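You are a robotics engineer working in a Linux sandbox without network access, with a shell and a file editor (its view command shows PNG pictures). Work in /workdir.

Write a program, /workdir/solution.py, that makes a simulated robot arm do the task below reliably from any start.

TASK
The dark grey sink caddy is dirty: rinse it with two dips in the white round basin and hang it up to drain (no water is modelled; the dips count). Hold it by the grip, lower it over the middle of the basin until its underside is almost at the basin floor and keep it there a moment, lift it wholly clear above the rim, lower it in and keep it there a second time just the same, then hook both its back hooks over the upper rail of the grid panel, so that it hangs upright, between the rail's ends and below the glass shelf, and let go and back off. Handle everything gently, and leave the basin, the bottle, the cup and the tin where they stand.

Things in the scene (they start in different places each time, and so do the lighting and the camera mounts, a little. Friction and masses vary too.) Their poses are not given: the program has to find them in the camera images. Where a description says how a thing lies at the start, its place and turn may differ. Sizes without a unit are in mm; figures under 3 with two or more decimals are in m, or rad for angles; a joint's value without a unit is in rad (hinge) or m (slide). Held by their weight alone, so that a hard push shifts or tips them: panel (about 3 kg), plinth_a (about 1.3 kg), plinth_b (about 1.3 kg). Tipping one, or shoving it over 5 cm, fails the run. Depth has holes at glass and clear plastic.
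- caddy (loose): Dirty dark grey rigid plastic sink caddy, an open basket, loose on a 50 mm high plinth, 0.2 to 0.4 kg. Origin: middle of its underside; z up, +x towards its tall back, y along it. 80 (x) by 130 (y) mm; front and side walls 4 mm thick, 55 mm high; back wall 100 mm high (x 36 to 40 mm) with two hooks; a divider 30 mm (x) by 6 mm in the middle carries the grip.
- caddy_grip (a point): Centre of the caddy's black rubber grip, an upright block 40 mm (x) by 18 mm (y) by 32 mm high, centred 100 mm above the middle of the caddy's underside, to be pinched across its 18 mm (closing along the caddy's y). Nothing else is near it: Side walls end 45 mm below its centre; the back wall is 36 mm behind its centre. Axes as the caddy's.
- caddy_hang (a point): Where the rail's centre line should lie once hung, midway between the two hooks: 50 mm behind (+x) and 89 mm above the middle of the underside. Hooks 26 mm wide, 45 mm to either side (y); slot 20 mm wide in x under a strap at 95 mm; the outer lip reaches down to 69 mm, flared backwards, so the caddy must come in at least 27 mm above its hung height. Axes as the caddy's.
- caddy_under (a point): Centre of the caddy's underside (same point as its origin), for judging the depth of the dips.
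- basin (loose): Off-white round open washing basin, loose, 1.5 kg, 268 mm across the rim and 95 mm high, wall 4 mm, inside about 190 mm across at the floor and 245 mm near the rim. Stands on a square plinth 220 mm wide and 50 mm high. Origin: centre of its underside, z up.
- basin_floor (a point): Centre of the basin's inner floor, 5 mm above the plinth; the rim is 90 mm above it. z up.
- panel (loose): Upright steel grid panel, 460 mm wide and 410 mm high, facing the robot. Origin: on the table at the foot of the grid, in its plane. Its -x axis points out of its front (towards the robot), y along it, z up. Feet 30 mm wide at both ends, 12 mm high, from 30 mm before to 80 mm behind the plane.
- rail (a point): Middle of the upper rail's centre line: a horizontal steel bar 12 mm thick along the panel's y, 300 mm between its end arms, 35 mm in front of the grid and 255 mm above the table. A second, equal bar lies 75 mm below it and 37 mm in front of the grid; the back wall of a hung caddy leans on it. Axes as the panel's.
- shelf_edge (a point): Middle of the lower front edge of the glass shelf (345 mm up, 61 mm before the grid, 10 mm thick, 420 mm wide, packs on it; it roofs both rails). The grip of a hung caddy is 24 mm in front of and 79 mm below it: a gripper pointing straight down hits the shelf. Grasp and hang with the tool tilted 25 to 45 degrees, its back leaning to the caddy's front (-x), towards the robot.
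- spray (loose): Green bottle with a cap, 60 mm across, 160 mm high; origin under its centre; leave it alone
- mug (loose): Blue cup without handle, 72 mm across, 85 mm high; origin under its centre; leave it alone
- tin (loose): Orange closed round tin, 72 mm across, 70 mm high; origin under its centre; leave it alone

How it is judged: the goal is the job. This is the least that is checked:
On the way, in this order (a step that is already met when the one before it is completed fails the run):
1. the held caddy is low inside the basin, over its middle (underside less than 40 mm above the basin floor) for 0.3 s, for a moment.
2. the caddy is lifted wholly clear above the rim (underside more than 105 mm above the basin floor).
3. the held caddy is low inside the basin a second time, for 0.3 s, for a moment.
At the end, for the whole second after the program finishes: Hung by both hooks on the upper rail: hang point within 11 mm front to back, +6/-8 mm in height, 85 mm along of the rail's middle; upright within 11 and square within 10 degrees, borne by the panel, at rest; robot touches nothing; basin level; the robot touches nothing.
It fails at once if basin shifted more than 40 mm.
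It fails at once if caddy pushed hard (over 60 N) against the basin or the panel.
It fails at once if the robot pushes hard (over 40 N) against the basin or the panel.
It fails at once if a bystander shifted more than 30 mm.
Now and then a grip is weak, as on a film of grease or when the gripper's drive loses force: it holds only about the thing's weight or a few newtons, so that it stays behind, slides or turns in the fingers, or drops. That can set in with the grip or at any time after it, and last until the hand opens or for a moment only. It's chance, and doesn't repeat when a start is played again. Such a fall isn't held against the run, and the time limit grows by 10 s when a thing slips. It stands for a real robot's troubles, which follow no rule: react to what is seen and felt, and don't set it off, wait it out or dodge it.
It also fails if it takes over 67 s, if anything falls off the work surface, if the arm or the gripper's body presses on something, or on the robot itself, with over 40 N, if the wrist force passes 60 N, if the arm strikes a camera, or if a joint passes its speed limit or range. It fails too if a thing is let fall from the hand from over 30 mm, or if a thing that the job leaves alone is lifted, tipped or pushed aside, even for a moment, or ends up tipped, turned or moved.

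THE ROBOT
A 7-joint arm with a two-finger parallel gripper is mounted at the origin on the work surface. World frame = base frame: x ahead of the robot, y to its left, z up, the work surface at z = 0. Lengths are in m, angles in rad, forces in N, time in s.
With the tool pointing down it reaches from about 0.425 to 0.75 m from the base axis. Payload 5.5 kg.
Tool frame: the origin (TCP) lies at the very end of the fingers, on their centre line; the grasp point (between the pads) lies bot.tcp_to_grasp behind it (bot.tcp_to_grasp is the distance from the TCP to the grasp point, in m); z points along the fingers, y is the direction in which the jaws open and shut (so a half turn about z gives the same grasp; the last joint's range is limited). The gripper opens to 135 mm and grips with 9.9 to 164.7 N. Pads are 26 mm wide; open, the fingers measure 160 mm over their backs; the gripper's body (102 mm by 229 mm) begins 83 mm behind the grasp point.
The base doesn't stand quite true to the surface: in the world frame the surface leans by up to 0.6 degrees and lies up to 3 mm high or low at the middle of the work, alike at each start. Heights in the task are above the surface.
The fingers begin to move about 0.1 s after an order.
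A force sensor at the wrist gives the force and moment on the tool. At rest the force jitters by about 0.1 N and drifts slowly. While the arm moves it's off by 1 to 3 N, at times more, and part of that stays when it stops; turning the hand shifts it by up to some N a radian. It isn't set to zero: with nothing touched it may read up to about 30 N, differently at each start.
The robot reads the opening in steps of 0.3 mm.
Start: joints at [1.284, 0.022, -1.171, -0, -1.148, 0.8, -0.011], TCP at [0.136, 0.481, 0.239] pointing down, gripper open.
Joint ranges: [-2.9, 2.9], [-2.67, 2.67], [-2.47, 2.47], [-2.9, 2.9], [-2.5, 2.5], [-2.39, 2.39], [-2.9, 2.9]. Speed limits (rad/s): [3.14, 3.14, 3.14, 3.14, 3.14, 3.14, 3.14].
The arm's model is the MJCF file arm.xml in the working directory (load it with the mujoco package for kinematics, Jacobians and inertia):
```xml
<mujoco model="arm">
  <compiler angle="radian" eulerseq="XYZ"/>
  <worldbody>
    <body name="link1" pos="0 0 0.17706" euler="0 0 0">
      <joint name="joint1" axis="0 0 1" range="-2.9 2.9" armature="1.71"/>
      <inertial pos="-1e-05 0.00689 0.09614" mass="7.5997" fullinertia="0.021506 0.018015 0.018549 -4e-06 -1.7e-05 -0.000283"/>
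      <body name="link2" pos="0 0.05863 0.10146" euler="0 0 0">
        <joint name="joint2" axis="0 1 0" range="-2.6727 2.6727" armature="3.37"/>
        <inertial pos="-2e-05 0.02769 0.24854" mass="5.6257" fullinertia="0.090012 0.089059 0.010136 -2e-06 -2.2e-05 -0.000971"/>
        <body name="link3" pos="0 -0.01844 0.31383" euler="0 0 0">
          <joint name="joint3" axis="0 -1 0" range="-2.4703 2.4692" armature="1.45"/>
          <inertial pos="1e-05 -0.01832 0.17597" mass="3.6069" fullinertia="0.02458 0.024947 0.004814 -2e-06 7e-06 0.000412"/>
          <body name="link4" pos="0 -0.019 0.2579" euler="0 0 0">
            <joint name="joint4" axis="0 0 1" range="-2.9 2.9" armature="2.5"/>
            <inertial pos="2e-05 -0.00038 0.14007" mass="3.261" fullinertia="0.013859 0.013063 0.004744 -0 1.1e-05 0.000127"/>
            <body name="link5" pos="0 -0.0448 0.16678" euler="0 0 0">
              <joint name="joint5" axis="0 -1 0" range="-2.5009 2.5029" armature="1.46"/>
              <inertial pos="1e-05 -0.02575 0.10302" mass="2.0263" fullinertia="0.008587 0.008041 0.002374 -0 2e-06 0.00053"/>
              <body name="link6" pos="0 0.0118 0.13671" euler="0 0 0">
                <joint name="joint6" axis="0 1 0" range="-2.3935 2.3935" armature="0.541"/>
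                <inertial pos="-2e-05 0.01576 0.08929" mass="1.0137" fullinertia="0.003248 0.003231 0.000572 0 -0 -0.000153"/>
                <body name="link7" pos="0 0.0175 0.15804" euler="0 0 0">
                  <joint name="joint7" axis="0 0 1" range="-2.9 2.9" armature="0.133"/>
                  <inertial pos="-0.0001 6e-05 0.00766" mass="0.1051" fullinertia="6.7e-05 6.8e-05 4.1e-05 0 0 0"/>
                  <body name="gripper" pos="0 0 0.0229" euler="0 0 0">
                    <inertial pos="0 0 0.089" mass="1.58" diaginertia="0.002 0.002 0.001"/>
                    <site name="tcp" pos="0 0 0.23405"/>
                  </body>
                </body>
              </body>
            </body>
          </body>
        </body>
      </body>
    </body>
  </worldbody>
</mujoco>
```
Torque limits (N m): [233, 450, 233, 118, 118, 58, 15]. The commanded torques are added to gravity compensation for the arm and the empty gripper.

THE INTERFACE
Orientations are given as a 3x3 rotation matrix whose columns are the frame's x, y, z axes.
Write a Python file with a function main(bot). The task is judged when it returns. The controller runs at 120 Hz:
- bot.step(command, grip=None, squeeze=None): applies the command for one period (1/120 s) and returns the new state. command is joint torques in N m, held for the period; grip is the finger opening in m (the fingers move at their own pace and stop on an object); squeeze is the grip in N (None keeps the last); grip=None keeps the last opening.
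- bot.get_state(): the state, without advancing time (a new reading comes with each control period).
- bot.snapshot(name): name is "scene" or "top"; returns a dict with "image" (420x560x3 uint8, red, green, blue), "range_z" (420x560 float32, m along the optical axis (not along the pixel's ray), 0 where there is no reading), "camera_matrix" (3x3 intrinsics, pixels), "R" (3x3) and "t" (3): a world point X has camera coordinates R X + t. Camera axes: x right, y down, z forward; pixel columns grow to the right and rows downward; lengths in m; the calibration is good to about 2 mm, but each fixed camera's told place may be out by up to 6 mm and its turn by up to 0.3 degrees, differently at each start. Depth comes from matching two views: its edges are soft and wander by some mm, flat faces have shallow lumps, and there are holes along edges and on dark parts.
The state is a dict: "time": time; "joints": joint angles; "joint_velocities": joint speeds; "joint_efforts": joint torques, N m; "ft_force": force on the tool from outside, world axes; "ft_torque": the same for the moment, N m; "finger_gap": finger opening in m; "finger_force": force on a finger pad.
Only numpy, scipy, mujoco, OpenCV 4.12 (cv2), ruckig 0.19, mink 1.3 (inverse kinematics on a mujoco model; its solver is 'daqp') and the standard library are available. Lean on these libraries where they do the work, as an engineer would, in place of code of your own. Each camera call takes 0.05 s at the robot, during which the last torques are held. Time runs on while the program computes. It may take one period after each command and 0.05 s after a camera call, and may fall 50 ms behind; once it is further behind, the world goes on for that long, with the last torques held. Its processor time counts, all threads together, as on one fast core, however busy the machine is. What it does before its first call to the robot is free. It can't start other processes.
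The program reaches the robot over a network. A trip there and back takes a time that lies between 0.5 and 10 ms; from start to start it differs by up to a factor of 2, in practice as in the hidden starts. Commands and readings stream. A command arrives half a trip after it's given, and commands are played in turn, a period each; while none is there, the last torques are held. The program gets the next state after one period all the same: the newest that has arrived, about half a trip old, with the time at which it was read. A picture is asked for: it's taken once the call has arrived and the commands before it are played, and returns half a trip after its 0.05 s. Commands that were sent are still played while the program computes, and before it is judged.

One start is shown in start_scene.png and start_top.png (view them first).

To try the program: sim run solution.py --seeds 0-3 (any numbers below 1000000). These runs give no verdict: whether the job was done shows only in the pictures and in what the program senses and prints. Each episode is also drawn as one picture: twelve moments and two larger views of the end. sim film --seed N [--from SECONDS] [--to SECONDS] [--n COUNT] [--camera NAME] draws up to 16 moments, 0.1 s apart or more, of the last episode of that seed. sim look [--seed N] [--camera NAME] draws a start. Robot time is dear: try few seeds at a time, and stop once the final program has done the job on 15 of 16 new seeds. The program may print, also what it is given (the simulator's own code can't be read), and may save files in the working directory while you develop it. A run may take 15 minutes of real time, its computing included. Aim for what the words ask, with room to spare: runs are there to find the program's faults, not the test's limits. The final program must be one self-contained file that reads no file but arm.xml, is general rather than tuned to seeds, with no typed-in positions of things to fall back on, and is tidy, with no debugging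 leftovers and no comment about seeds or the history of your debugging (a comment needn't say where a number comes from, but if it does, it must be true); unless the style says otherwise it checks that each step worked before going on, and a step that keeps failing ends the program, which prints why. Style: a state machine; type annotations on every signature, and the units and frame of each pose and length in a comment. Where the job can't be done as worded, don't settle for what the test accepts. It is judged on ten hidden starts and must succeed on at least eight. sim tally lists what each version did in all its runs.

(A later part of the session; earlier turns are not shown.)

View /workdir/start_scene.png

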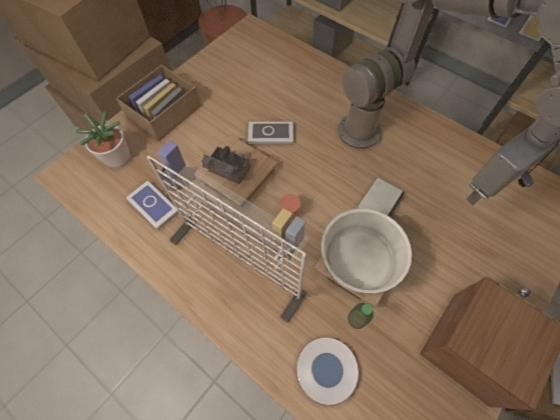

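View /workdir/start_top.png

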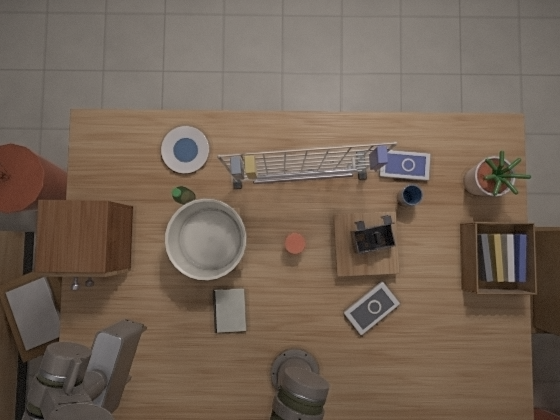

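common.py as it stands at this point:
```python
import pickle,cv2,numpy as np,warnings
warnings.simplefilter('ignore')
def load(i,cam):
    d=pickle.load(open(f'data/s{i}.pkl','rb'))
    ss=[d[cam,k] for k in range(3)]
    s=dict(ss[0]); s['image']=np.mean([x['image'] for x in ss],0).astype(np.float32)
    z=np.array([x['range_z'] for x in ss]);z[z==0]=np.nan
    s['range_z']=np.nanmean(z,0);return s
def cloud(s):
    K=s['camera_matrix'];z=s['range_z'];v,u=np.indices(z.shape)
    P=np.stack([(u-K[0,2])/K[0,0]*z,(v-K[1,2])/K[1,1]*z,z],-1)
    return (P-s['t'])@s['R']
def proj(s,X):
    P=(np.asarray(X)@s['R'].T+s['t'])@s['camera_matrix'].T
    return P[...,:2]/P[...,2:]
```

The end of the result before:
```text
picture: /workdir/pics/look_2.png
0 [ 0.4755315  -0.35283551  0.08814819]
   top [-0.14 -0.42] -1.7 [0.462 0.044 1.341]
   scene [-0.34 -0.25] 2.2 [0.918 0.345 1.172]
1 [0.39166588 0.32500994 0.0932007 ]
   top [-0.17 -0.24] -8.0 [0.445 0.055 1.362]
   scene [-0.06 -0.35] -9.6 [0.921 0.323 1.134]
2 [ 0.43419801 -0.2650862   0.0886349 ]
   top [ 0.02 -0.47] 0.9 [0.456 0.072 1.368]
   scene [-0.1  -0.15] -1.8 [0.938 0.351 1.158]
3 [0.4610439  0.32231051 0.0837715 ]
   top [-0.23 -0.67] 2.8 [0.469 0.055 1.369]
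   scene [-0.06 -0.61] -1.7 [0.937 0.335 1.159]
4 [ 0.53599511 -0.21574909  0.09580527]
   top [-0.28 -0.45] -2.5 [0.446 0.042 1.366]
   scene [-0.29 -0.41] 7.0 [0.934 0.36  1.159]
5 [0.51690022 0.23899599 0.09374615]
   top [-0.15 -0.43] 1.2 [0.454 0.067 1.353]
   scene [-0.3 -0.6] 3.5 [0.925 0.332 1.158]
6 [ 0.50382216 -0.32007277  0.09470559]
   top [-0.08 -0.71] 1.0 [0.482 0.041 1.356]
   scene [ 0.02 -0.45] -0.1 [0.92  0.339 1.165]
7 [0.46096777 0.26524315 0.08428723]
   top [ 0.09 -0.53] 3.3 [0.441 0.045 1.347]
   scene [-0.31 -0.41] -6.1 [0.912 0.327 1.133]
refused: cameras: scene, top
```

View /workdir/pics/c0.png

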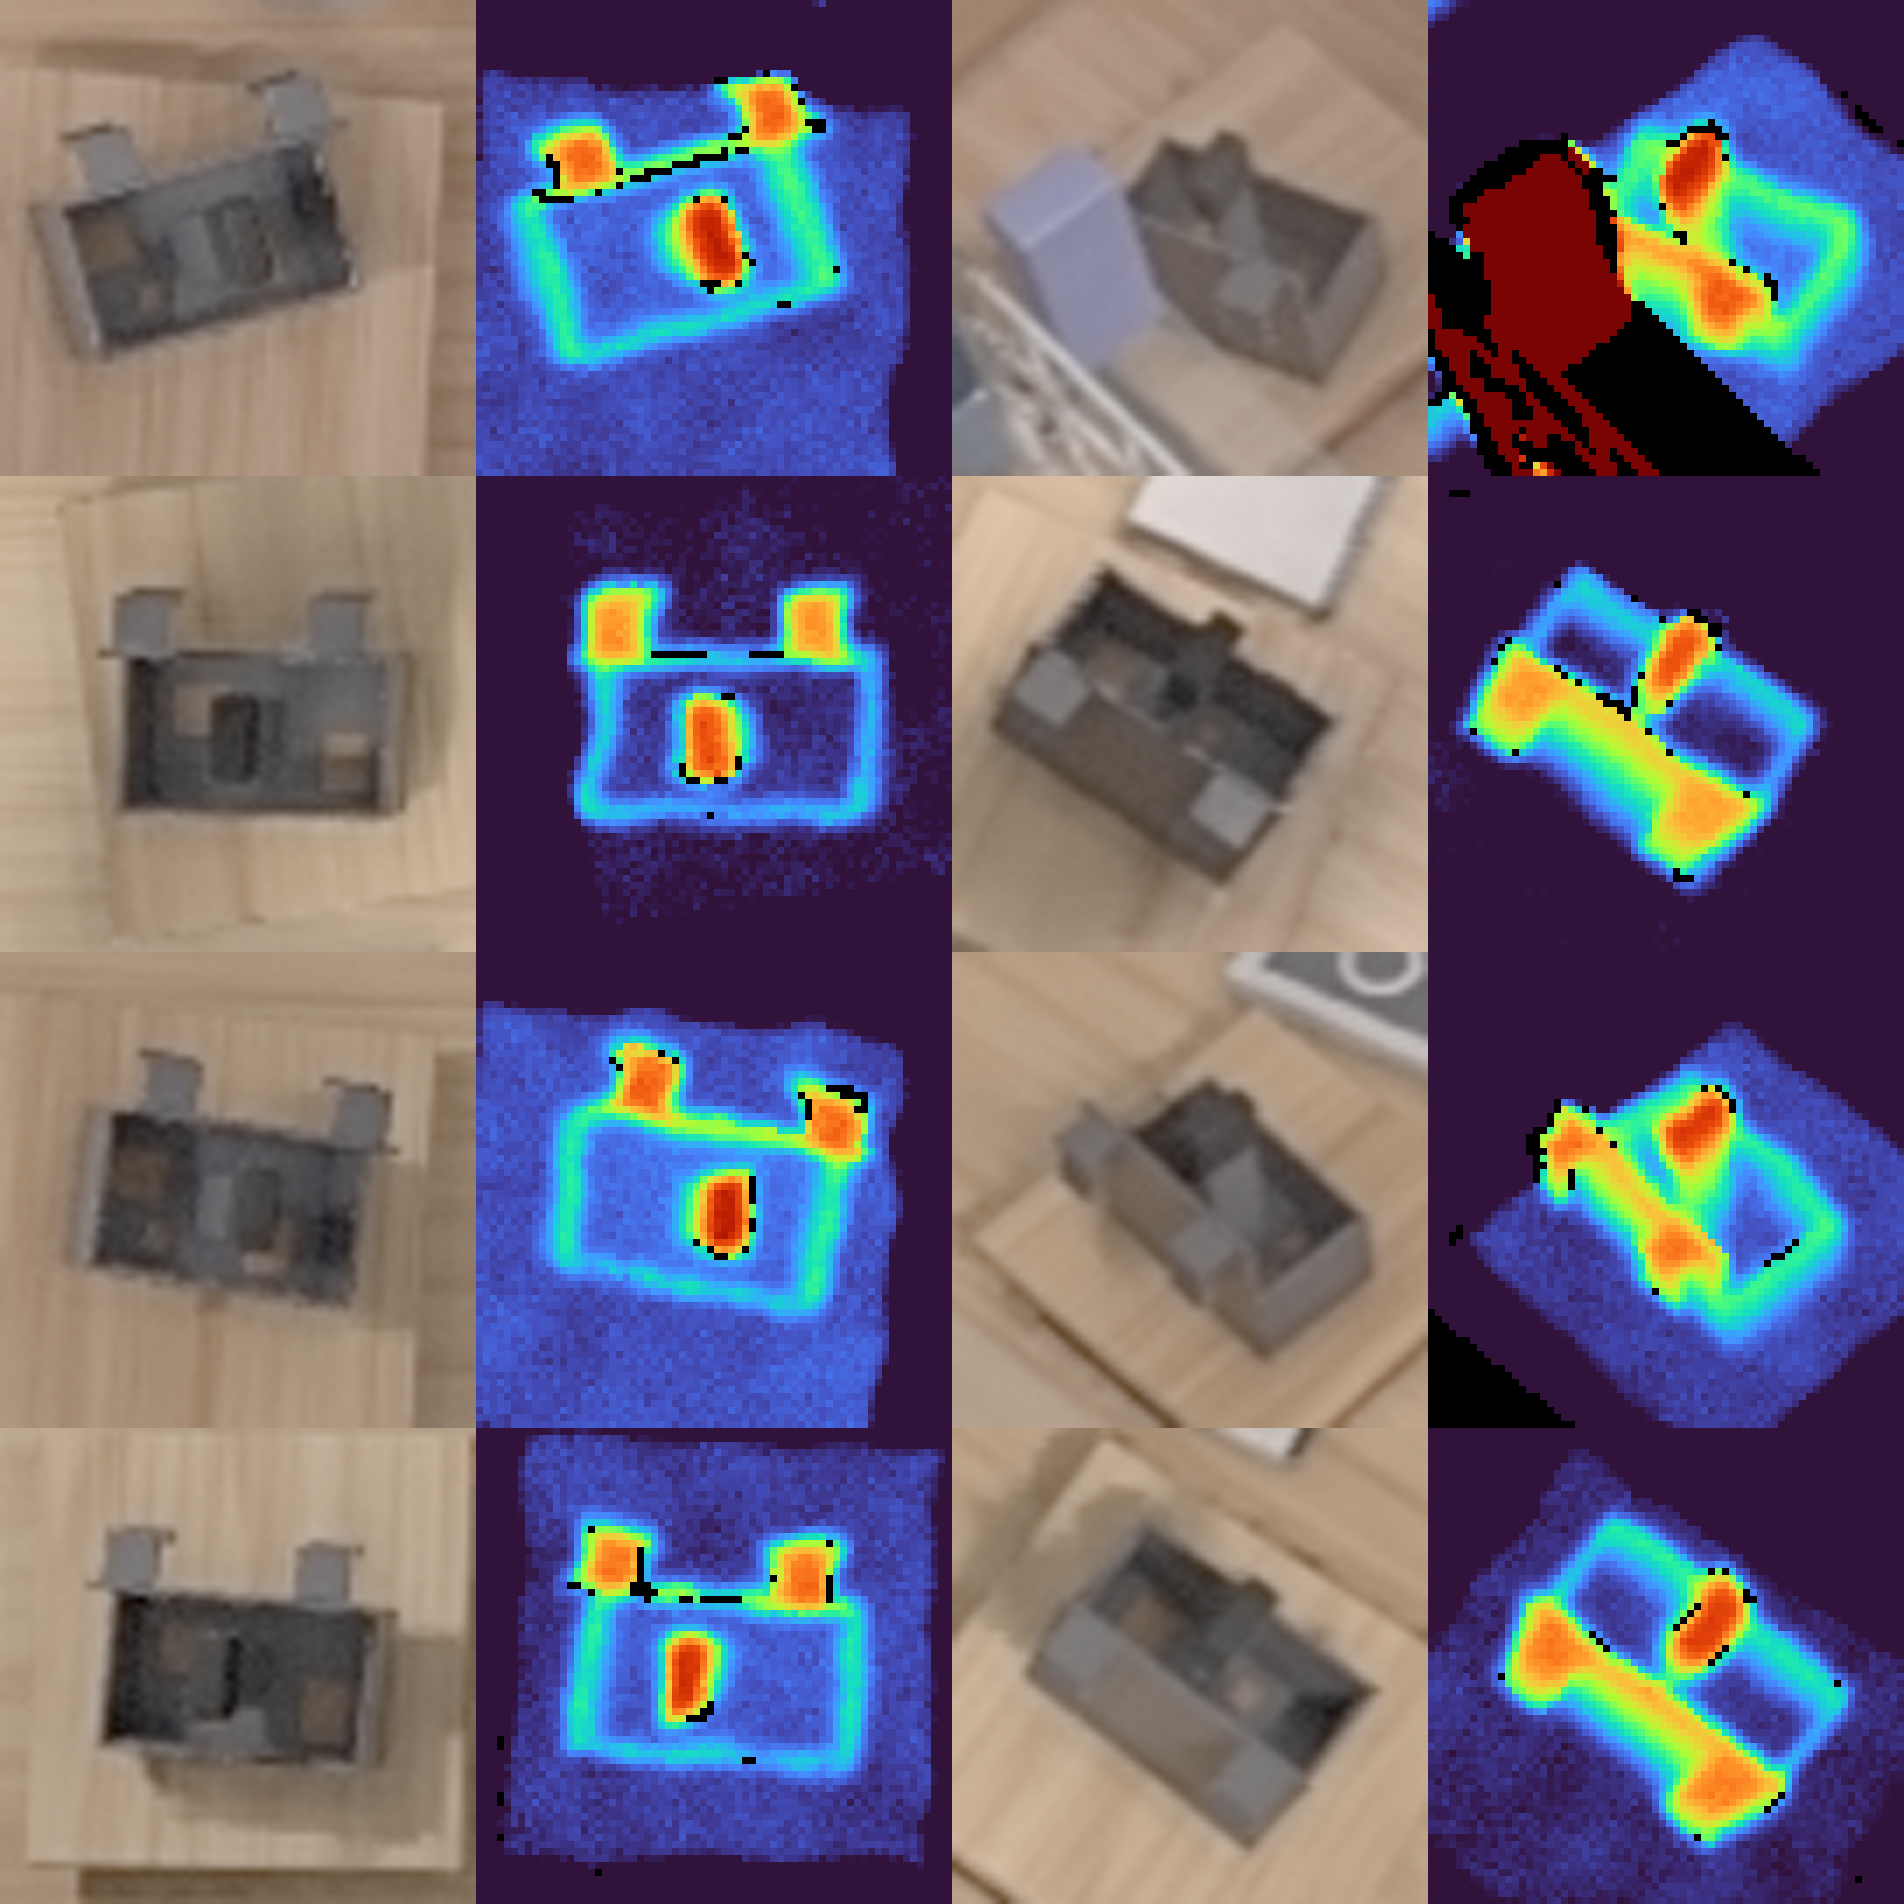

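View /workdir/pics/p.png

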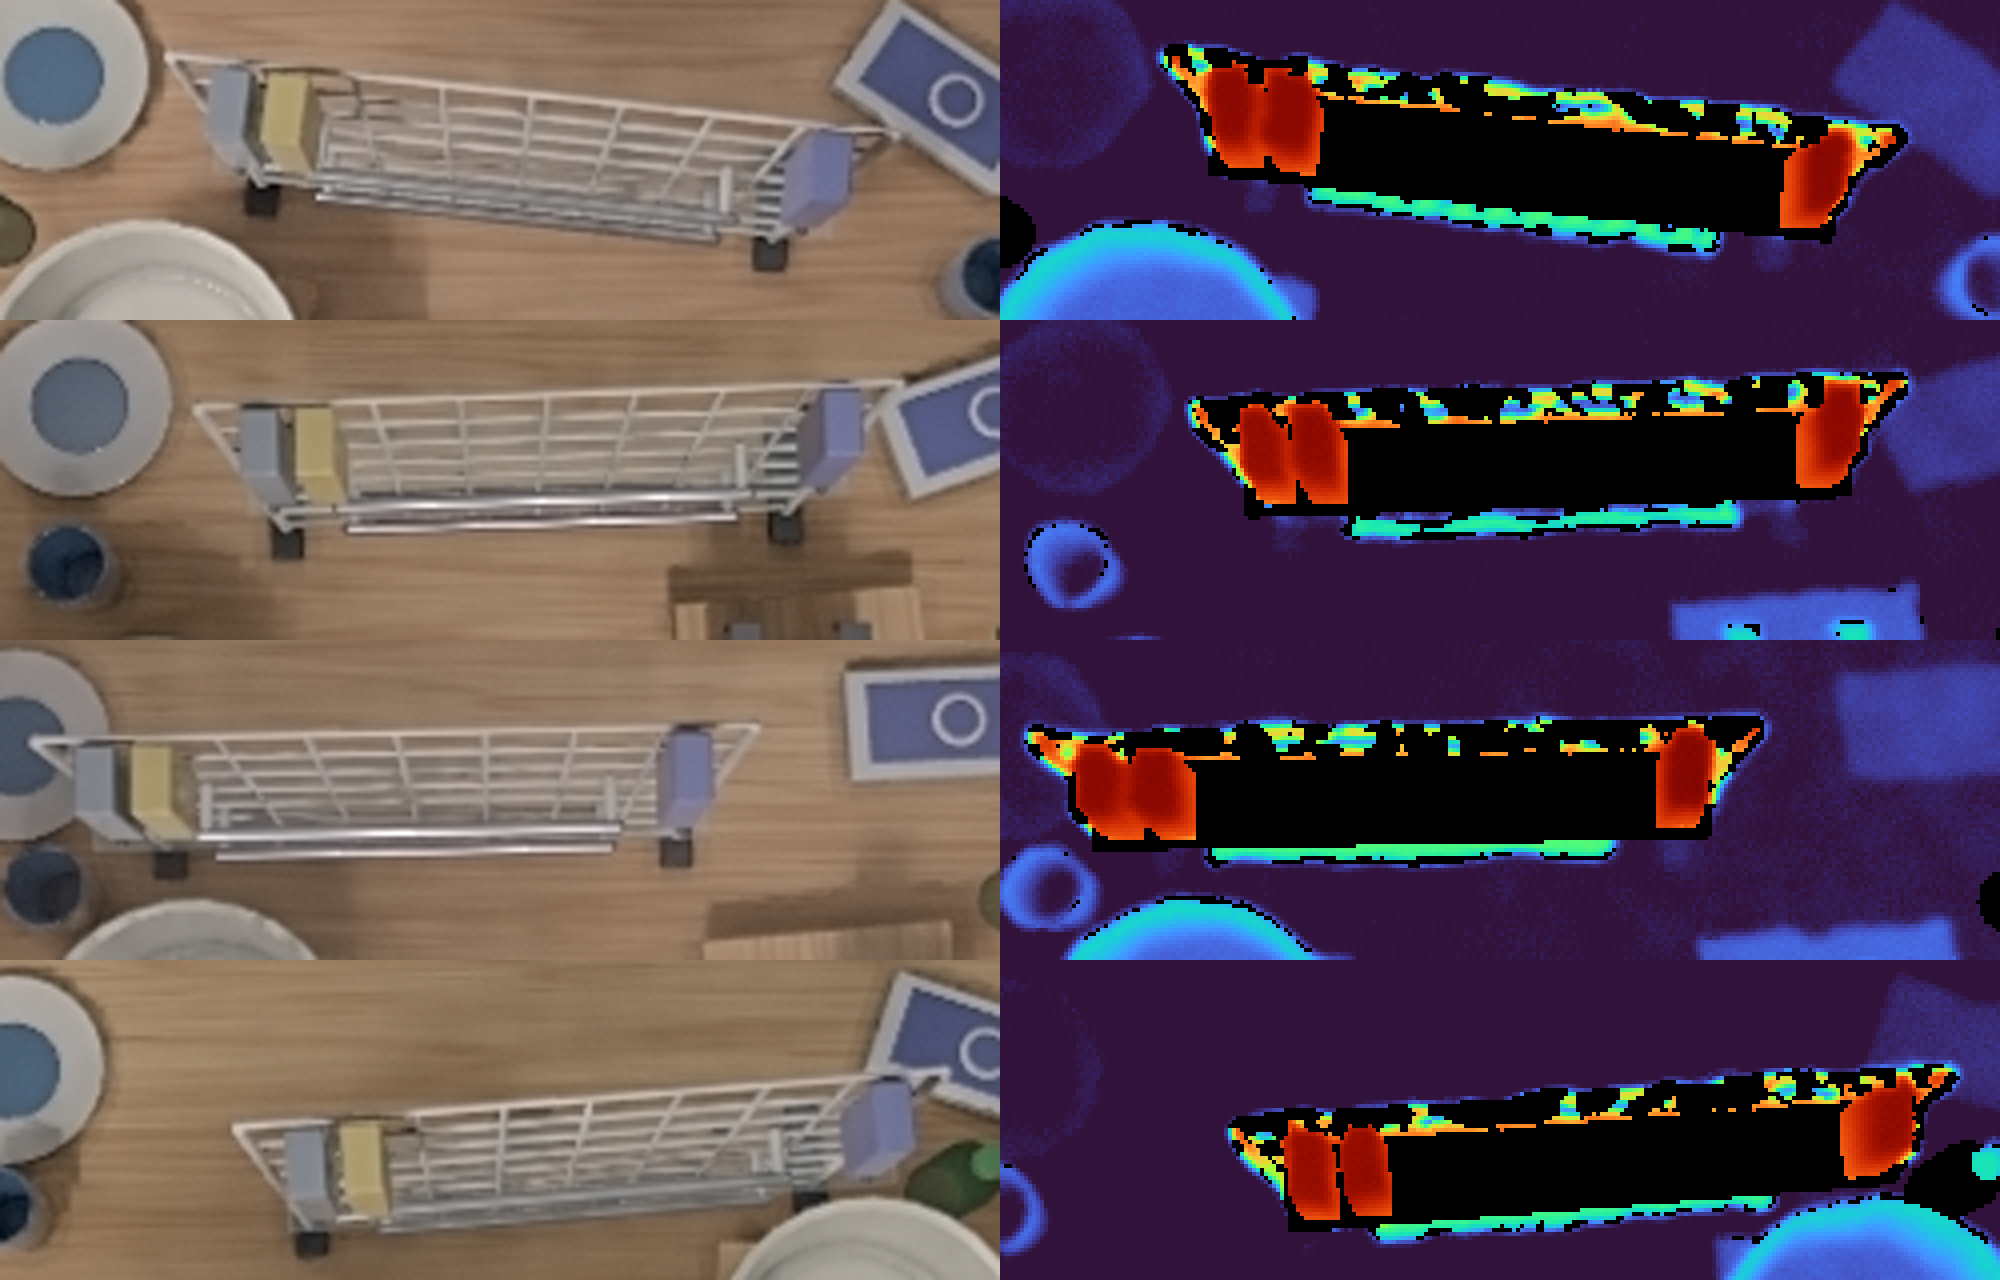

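```bash
cd /workdir; cat > v3.py <<'E'
from common import *
rows=[]
for i in (0,4,6,1):
    r=[]
    for cam,sl in (('top',np.s_[130:210,160:410]),('scene',np.s_[130:330,120:370])):
        s=load(i,cam);im=s['image']
        ch=(im[...,0]-im[...,2])/(im[...,0]+im[...,2]+1)
        g=np.clip(255-ch*700,0,255).astype(np.uint8)
        a=cv2.resize(g[sl],None,fx=4 if cam=='top' else 1.6,fy=4 if cam=='top' else 1.6,interpolation=cv2.INTER_CUBIC);r.append(a)
    rows.append(np.hstack(r))
cv2.imwrite('pics/p.png',np.vstack(rows))
# height map
M=np.zeros((400,400),np.float32)
for cam in ('top','scene'):
    W=cloud(load(0,cam)).reshape(-1,3);W=W[np.isfinite(W[:,0])]
    ij=((1.0-W[:,:2]*[1,1])/.005).astype(int);ok=(ij>=0).all(1)&(ij<400).all(1)
    np.maximum.at(M,(ij[ok,0],ij[ok,1]),W[ok,2]+.1)
h=cv2.resize(cv2.applyColorMap(np.clip(M/.8*255,0,255).astype(np.uint8),cv2.COLORMAP_TURBO),None,fx=2.5,fy=2.5,interpolation=0)
for k in range(0,1000,100): h[k,:]=128;h[:,k]=128
cv2.imwrite('pics/h.png',h)
E
python v3.py; python -c "
import mink,ruckig,inspect
print(inspect.signature(mink.solve_ik),inspect.signature(mink.FrameTask.__init__),inspect.signature(mink.PostureTask.__init__),inspect.signature(mink.ConfigurationLimit.__init__));print(dir(ruckig.Trajectory))"
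```

View /workdir/pics/p.png

View /workdir/pics/h.png

```text
(configuration: mink.configuration.Configuration, tasks: Sequence[mink.tasks.task.BaseTask], dt: float, solver: str, damping: float = 1e-12, safety_break: bool = False, limits: Optional[Sequence[mink.limits.limit.Limit]] = None, constraints: Optional[Sequence[mink.tasks.task.Task]] = None, **kwargs) -> numpy.ndarray (self, frame_name: 'str | int', frame_type: 'str', position_cost: 'npt.ArrayLike', orientation_cost: 'npt.ArrayLike', gain: 'float' = 1.0, lm_damping: 'float' = 0.0) (self, model: 'mujoco.MjModel', cost: 'npt.ArrayLike', gain: 'float' = 1.0, lm_damping: 'float' = 0.0) (self, model: mujoco._structs.MjModel, gain: float = 0.95, min_distance_from_limits: float = 0.0)
['__class__', '__delattr__', '__dir__', '__doc__', '__eq__', '__format__', '__ge__', '__getattribute__', '__getstate__', '__gt__', '__hash__', '__init__', '__init_subclass__', '__le__', '__lt__', '__module__', '__ne__', '__new__', '__reduce__', '__reduce_ex__', '__repr__', '__setattr__', '__sizeof__', '__str__', '__subclasshook__', 'at_time', 'degrees_of_freedom', 'duration', 'get_first_time_at_position', 'independent_min_durations', 'intermediate_durations', 'position_extrema', 'profiles']
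```

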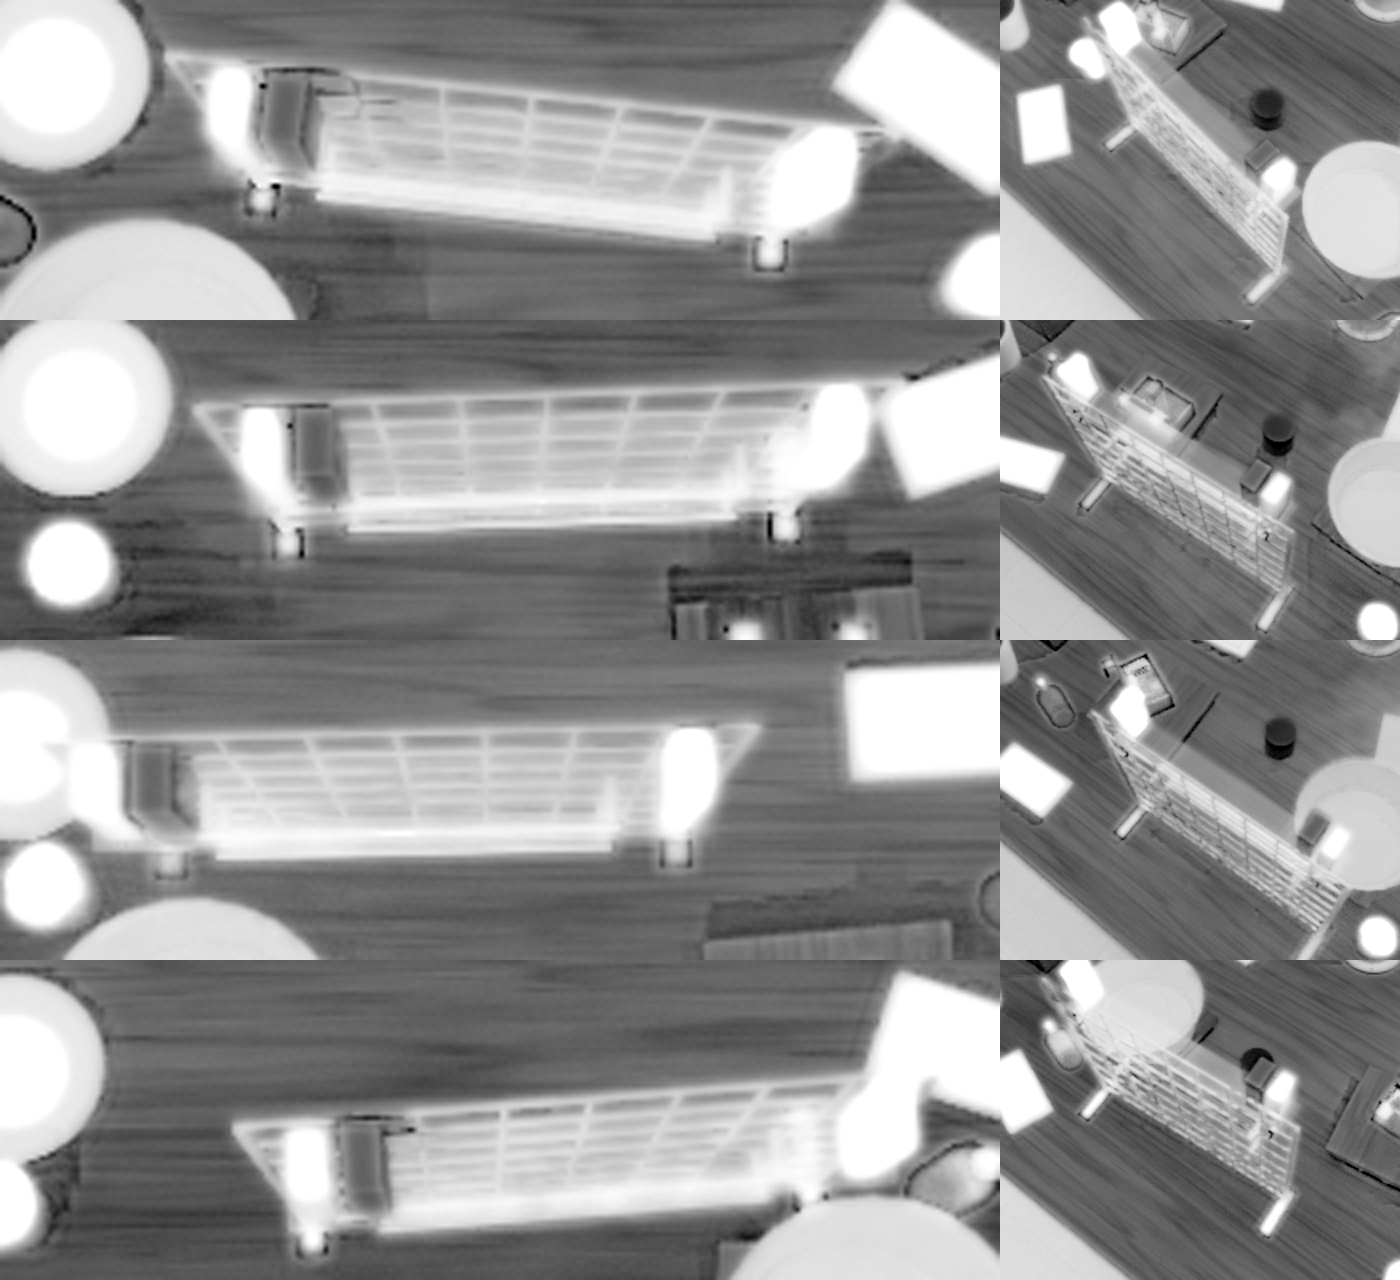

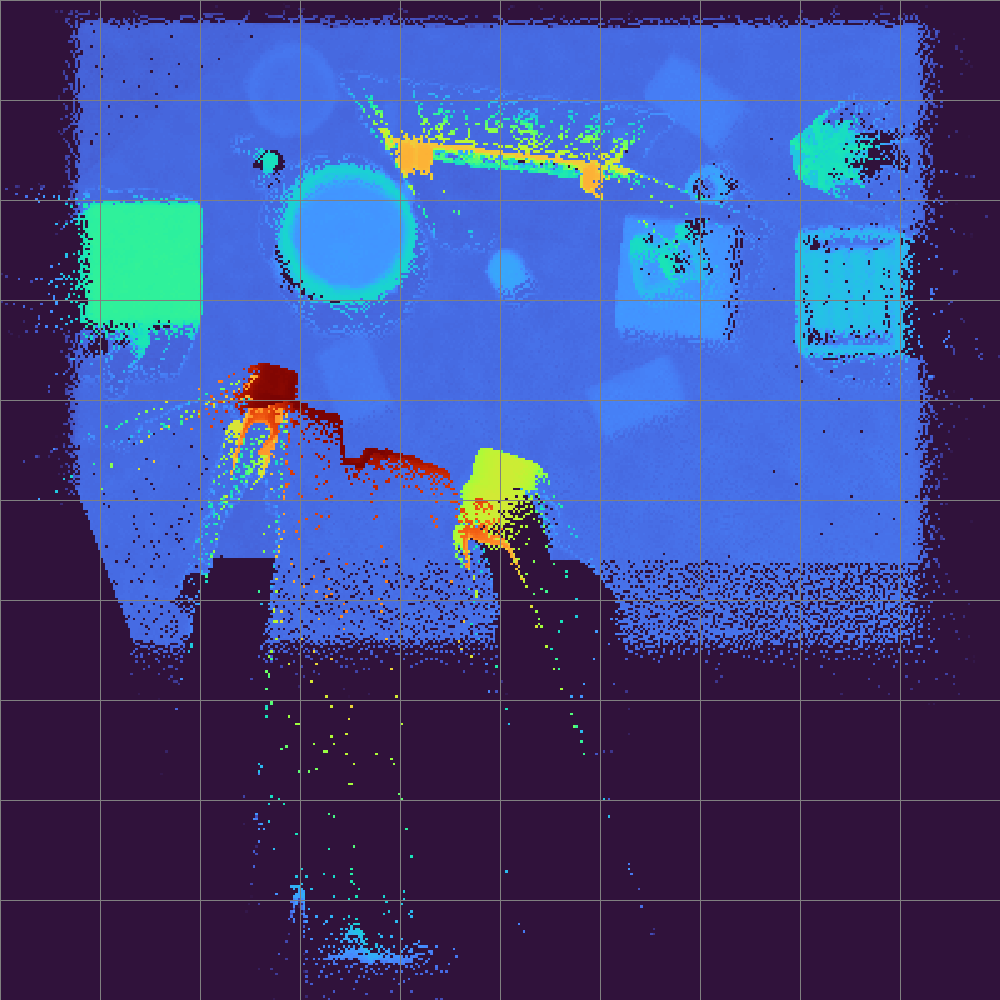

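```bash
cd /workdir; cat > p1.py <<'E'
"""Rinse the sink caddy with two dips in the basin and hang it on the panel's upper rail.

Units are m, rad, s and N throughout. A pose is a 4x4 matrix. Frames:
  world   the robot's base frame;
  table   the world frame leaned so that the work surface is z = 0; every pose is
          given in it unless its comment says otherwise;
  caddy   origin in the middle of the underside, z up, +x towards the hooks;
  panel   origin on the table in the plane of the grid, z up, -x towards the robot;
  hand    the tool's axes, with the origin at the grasp point between the pads.
"""
from __future__ import annotations

import itertools
import time
from collections import deque
from dataclasses import dataclass
from enum import Enum, auto
from typing import Any, Callable, Sequence

import cv2
import mink
import mujoco
import numpy as np
import ruckig
from scipy import ndimage
from scipy.optimize import least_squares
from scipy.spatial.transform import Rotation

Array = np.ndarray
Tick = Callable[[], None]  # keeps the arm's controller fed during a long computation

# ---------------------------------------------------------------------------- the things

# Boxes as (low corner, high corner); m, caddy frame.
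CADDY_BOXES = 1e-3 * np.array([
    [(-40, -65, 0), (40, 65, 4)],       # floor
    [(-40, -65, 0), (-36, 65, 55)],     # front wall
    [(-40, -65, 0), (40, -61, 55)],     # side walls
    [(-40, 61, 0), (40, 65, 55)],
    [(36, -65, 0), (40, 65, 100)],      # back wall
    [(-15, -3, 0), (15, 3, 84)],        # divider
    [(-20, -9, 84), (20, 9, 116)],      # grip
    [(36, -58, 95), (64, -32, 100)],    # straps of the hooks
    [(36, 32, 95), (64, 58, 100)],
    [(60, -58, 78), (64, -32, 100)],    # lips of the hooks
    [(60, 32, 78), (64, 58, 100)],
    [(64, -58, 69), (69, -32, 78)],     # flares of the lips
    [(64, 32, 69), (69, 58, 78)],
])
CADDY_MIDDLE = np.array([0.010, 0.0, 0.050])    # m, caddy frame
GRIP = np.array([0.0, 0.0, 0.100])              # m, caddy frame
GRIP_WIDTH = 0.018                              # m, along the caddy's y
HANG = np.array([0.050, 0.0, 0.089])            # m, caddy frame: the rail's centre once hung
SLOT_PLAY = 0.004                               # m, caddy x: to either side of the rail

PLINTH_HEIGHT = 0.050                           # m above the table
BASIN_FLOOR = PLINTH_HEIGHT + 0.005             # m above the table
BASIN_RIM = BASIN_FLOOR + 0.090                 # m above the table
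BASIN_RADII = (0.095, 0.125)                    # m, inside, at the floor and at the rim
BASIN_OUTER_RADIUS = 0.134                      # m

RAIL = np.array([-0.035, 0.0, 0.255])           # m, panel frame
LOWER_BAR = np.array([-0.037, 0.0, 0.180])      # m, panel frame
RAIL_RADIUS, RAIL_HALF_LENGTH = 0.006, 0.150    # m
PANEL_HALF_WIDTH, PANEL_HEIGHT = 0.230, 0.410   # m

# Boxes that enclose the gripper's body and the wrist behind it; m, hand frame.
HAND_BOXES = 1e-3 * np.array([[(-56, -120, -420), (56, 120, -78)]])
FINGER_THICKNESS = 0.0125                       # m, hand y, at the pads

# The part of the table that is searched: (low, high) corners; m, table xy.
WORK_AREA = np.array([[0.20, -0.52], [0.85, 0.52]])


class Failure(Exception):
    """A step did not work; the message says why."""


# ---------------------------------------------------------------------------- poses

def pose(xyz: Sequence[float] | Array = (0, 0, 0), yaw: float = 0.0, pitch: float = 0.0) -> Array:
    """Pose at xyz (m), turned by yaw about z and then by pitch about its own y (rad)."""
    result = np.eye(4)
    result[:3, :3] = Rotation.from_euler("ZY", [yaw, pitch]).as_matrix()
    result[:3, 3] = xyz
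    return result


def twist_pose(twist: Array) -> Array:
    """Pose from a shift (m) followed in the array by a rotation vector (rad)."""
    result = np.eye(4)
    result[:3, :3] = cv2.Rodrigues(np.asarray(twist[3:], float))[0]
    result[:3, 3] = twist[:3]
    return result


def about(point: Array, motion: Array) -> Array:
    """The pose `motion` applied about `point` (m) in place of the origin."""
    result = motion.copy()
    result[:3, 3] += point - motion[:3, :3] @ point
    return result


def apply(frame: Array, points: Array) -> Array:
    """Points (m, last axis xyz) given in `frame`, expressed in its parent."""
    return points @ frame[:3, :3].T + frame[:3, 3]


def inv(frame: Array) -> Array:
    """The inverse pose."""
    return np.linalg.inv(frame)


def yaw_of(frame: Array) -> float:
    """Heading (rad) of a frame, taken from its y axis so that pitch does not matter."""
    return float(np.arctan2(-frame[0, 1], frame[1, 1]))


def lean_of(frame: Array) -> float:
    """Angle (rad) between a frame's z axis and its parent's."""
    return float(np.arccos(np.clip(frame[2, 2], -1.0, 1.0)))


def rotvec_of(frame: Array) -> Array:
    """Rotation vector (rad) of a pose."""
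    return Rotation.from_matrix(frame[:3, :3]).as_rotvec()


def in_work_area(points: Array) -> Array:
    """Which points (m, table frame) lie over the searched part of the table."""
    xy = points[..., :2]
    return ((xy > WORK_AREA[0]) & (xy < WORK_AREA[1])).all(-1)


def cast(boxes: Array, origin: Array, rays: Array) -> Array:
    """Multiple of each ray (n x 3) from `origin` at which it meets a box; inf for a miss."""
    near = np.full((len(boxes), len(rays)), -np.inf)
    far = -near
    for axis in range(3):
        slope = 1.0 / np.where(rays[:, axis] == 0, 1e-12, rays[:, axis])
        low, high = ((boxes[:, side, axis, None] - origin[axis]) * slope for side in (0, 1))
        near = np.maximum(near, np.minimum(low, high))
        far = np.minimum(far, np.maximum(low, high))
    return np.where(near <= far, near, np.inf).min(0)


# ---------------------------------------------------------------------------- cameras

class View:
    """One camera's picture, averaged over a few snapshots."""

    def __init__(self, shots: list[dict[str, Any]], correction: Array) -> None:
        """`correction`: pose that takes the camera's told world frame to the table frame."""
        self.image = sum(shot["image"].astype(np.float32) for shot in shots) / len(shots)
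        seen = sum((shot["range_z"] > 0).astype(np.float32) for shot in shots)
        # m along the optical axis; nan where there is no reading
        self.depth = sum(shot["range_z"] for shot in shots) / np.where(seen > 0, seen, np.nan)
        self.intrinsics = shots[0]["camera_matrix"]
        told = np.eye(4)
        told[:3, :3], told[:3, 3] = shots[0]["R"], shots[0]["t"]
        self.pose = correction @ inv(told)  # camera in the table frame

    def rays(self, pixels: Array) -> Array:
        """Rays through pixels (column, row), of unit depth, in the table frame."""
        xy = (pixels - self.intrinsics[:2, 2]) / self.intrinsics[[0, 1], [0, 1]]
        return xy @ self.pose[:3, :2].T + self.pose[:3, 2]

    def cloud(self, stride: int = 1) -> Array:
        """The point (m, table frame) seen at every `stride`-th pixel; nan at holes."""
        rows, columns = np.mgrid[:self.depth.shape[0]:stride, :self.depth.shape[1]:stride]
        rays = self.rays(np.stack([columns, rows], -1))
        return self.pose[:3, 3] + rays * self.depth[::stride, ::stride, None]

    def project(self, points: Array) -> Array:
        """Pixels (column, row) of points (m, table frame)."""
        scaled = (points - self.pose[:3, 3]) @ self.pose[:3, :3] @ self.intrinsics.T
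        return scaled[..., :2] / scaled[..., 2:]

    def greyness(self) -> Array:
        """About 1 on neutral colours and clearly less on wood, whatever the brightness."""
        red, blue = self.image[..., 0], self.image[..., 2]
        return 1.0 - np.abs(red - blue) / (red + blue + 1.0)

    def paleness(self) -> Array:
        """Low on the dark grey caddy, high on the basin and on wood, even in shadow."""
        red, green, blue = cv2.split(self.image)
        return red + 1.5 * (cv2.absdiff(red, blue) + cv2.absdiff(red, green))


def sample(picture: Array, pixels: Array) -> Array:
    """Bilinear values of a one-channel picture at pixels (column, row)."""
    return ndimage.map_coordinates(picture, [pixels[..., 1], pixels[..., 0]], order=1, mode="nearest")


def fit_table(view: View) -> Array:
    """The table as a view sees it: slopes along x and y, and height (m) mid-work."""
    points = view.cloud(4).reshape(-1, 3)
    points = points[in_work_area(points) & (np.abs(points[:, 2]) < 0.025)]
    if len(points) < 300:
        raise Failure("the table is not in view")
    design = np.c_[points[:, :2] - WORK_AREA.mean(0), np.ones(len(points))]
    plane = np.array([0.0, 0.0, np.median(points[:, 2])])
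    for band in (0.010, 0.006, 0.004, 0.004):  # m
        near = np.abs(design @ plane - points[:, 2]) < band
        plane = np.linalg.lstsq(design[near], points[near, 2], rcond=None)[0]
    return plane


def align_views(first: View, second: View, tick: Tick) -> Array:
    """Shift in x, y (m) and turn (rad) about mid-work that lay second's table on first's."""
    cell = 0.003  # m
    middle = WORK_AREA.mean(0)
    xs, ys = (np.arange(low, high, cell) for low, high in WORK_AREA.T)
    grid = np.stack([*np.meshgrid(xs, ys), np.zeros((len(ys), len(xs)))], -1)
    patterns, bare = [], np.ones(grid.shape[:2], bool)
    for view in (first, second):
        pixels = view.project(grid).astype(np.float32)
        height = cv2.remap(view.cloud()[..., 2].astype(np.float32), pixels, None, cv2.INTER_NEAREST)
        tick()
        flat = cv2.medianBlur((np.abs(height) < 0.008).astype(np.uint8), 3)
        bare &= cv2.erode(flat, np.ones((7, 7), np.uint8)) > 0
        shade = np.log(cv2.remap(view.image[..., 0], pixels, None, cv2.INTER_LINEAR) + 1.0)
        patterns.append(shade - cv2.GaussianBlur(shade, (0, 0), 2.0))
        tick()
    try:
        _, warp = cv2.findTransformECC(
            patterns[1], patterns[0], np.eye(2, 3, dtype=np.float32), cv2.MOTION_EUCLIDEAN,
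            (cv2.TERM_CRITERIA_COUNT | cv2.TERM_CRITERIA_EPS, 30, 1e-5), bare.astype(np.uint8), 5)
    except cv2.error as error:
        raise Failure("the two cameras' pictures of the table do not match") from error
    centre = (middle - WORK_AREA[0]) / cell
    return np.r_[(warp[:, :2] @ centre + warp[:, 2] - centre) * cell, np.arctan2(warp[1, 0], warp[0, 0])]


E
cat > t1.py <<'E'
exec(open('p1.py').read())
import pickle
for i in range(8):
    d=pickle.load(open(f'data/s{i}.pkl','rb'))
    vs=[View([d[c,k] for k in range(3)],np.eye(4)) for c in('top','scene')]
    pl=[fit_table(v) for v in vs];mean=np.mean(pl,0);mid=np.r_[WORK_AREA.mean(0),0]
    tilt=lambda p:twist_pose(np.array([0,0,0,p[1],-p[0],0]))
    T=about(mid,tilt(mean))
    for v,p in zip(vs,pl):
        v.pose=inv(T)@about(v.pose[:3,3],tilt(mean-p))@v.pose
        v.pose[2,3]-=fit_table(v)[2]
    t=time.process_time();a=align_views(*vs,lambda:None);t=time.process_time()-t
    out=[]
    for v in vs:
        W=v.cloud().reshape(-1,3);im=v.image.reshape(-1,3)
        m=(im[:,0]>1.6*im[:,1])&(abs(W[:,2]-.07)<.006)&in_work_area(W)&(abs(W[:,1])<.15)
        P=W[(W[:,2]>.05)&(W[:,2]<.15)&(np.hypot(W[:,0],W[:,1])<.1)]
        r=least_squares(lambda x:np.hypot(*(P[:,:2]-x[:2]).T)-x[2],[0,0,.05],loss='cauchy',f_scale=.002).x
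        out+=[W[m,:2].mean(0),r]
    print(i,(a*1e3).round(1),'tin',((out[0]-out[2])*1e3).round(1),'base',(out[1]*1e3).round(1),(out[3]*1e3).round(1),round(t,3),(fit_table(vs[0])*1e3).round(1))
E
python t1.py
```

```text
Traceback (most recent call last):
  File "<string>", line 226, in align_views
cv2.error: OpenCV(4.12.0) /io/opencv/modules/video/src/ecc.cpp:589: error: (-7:Iterations do not converge) The algorithm stopped before its convergence. The correlation is going to be minimized. Images may be uncorrelated or non-overlapped in function 'findTransformECC'


The above exception was the direct cause of the following exception:

Traceback (most recent call last):
  File "/workdir/t1.py", line 12, in <module>
    t=time.process_time();a=align_views(*vs,lambda:None);t=time.process_time()-t
                            ~~~~~~~~~~~^^^^^^^^^^^^^^^^^
  File "<string>", line 230, in align_views
Failure: the two cameras' pictures of the table do not match
```

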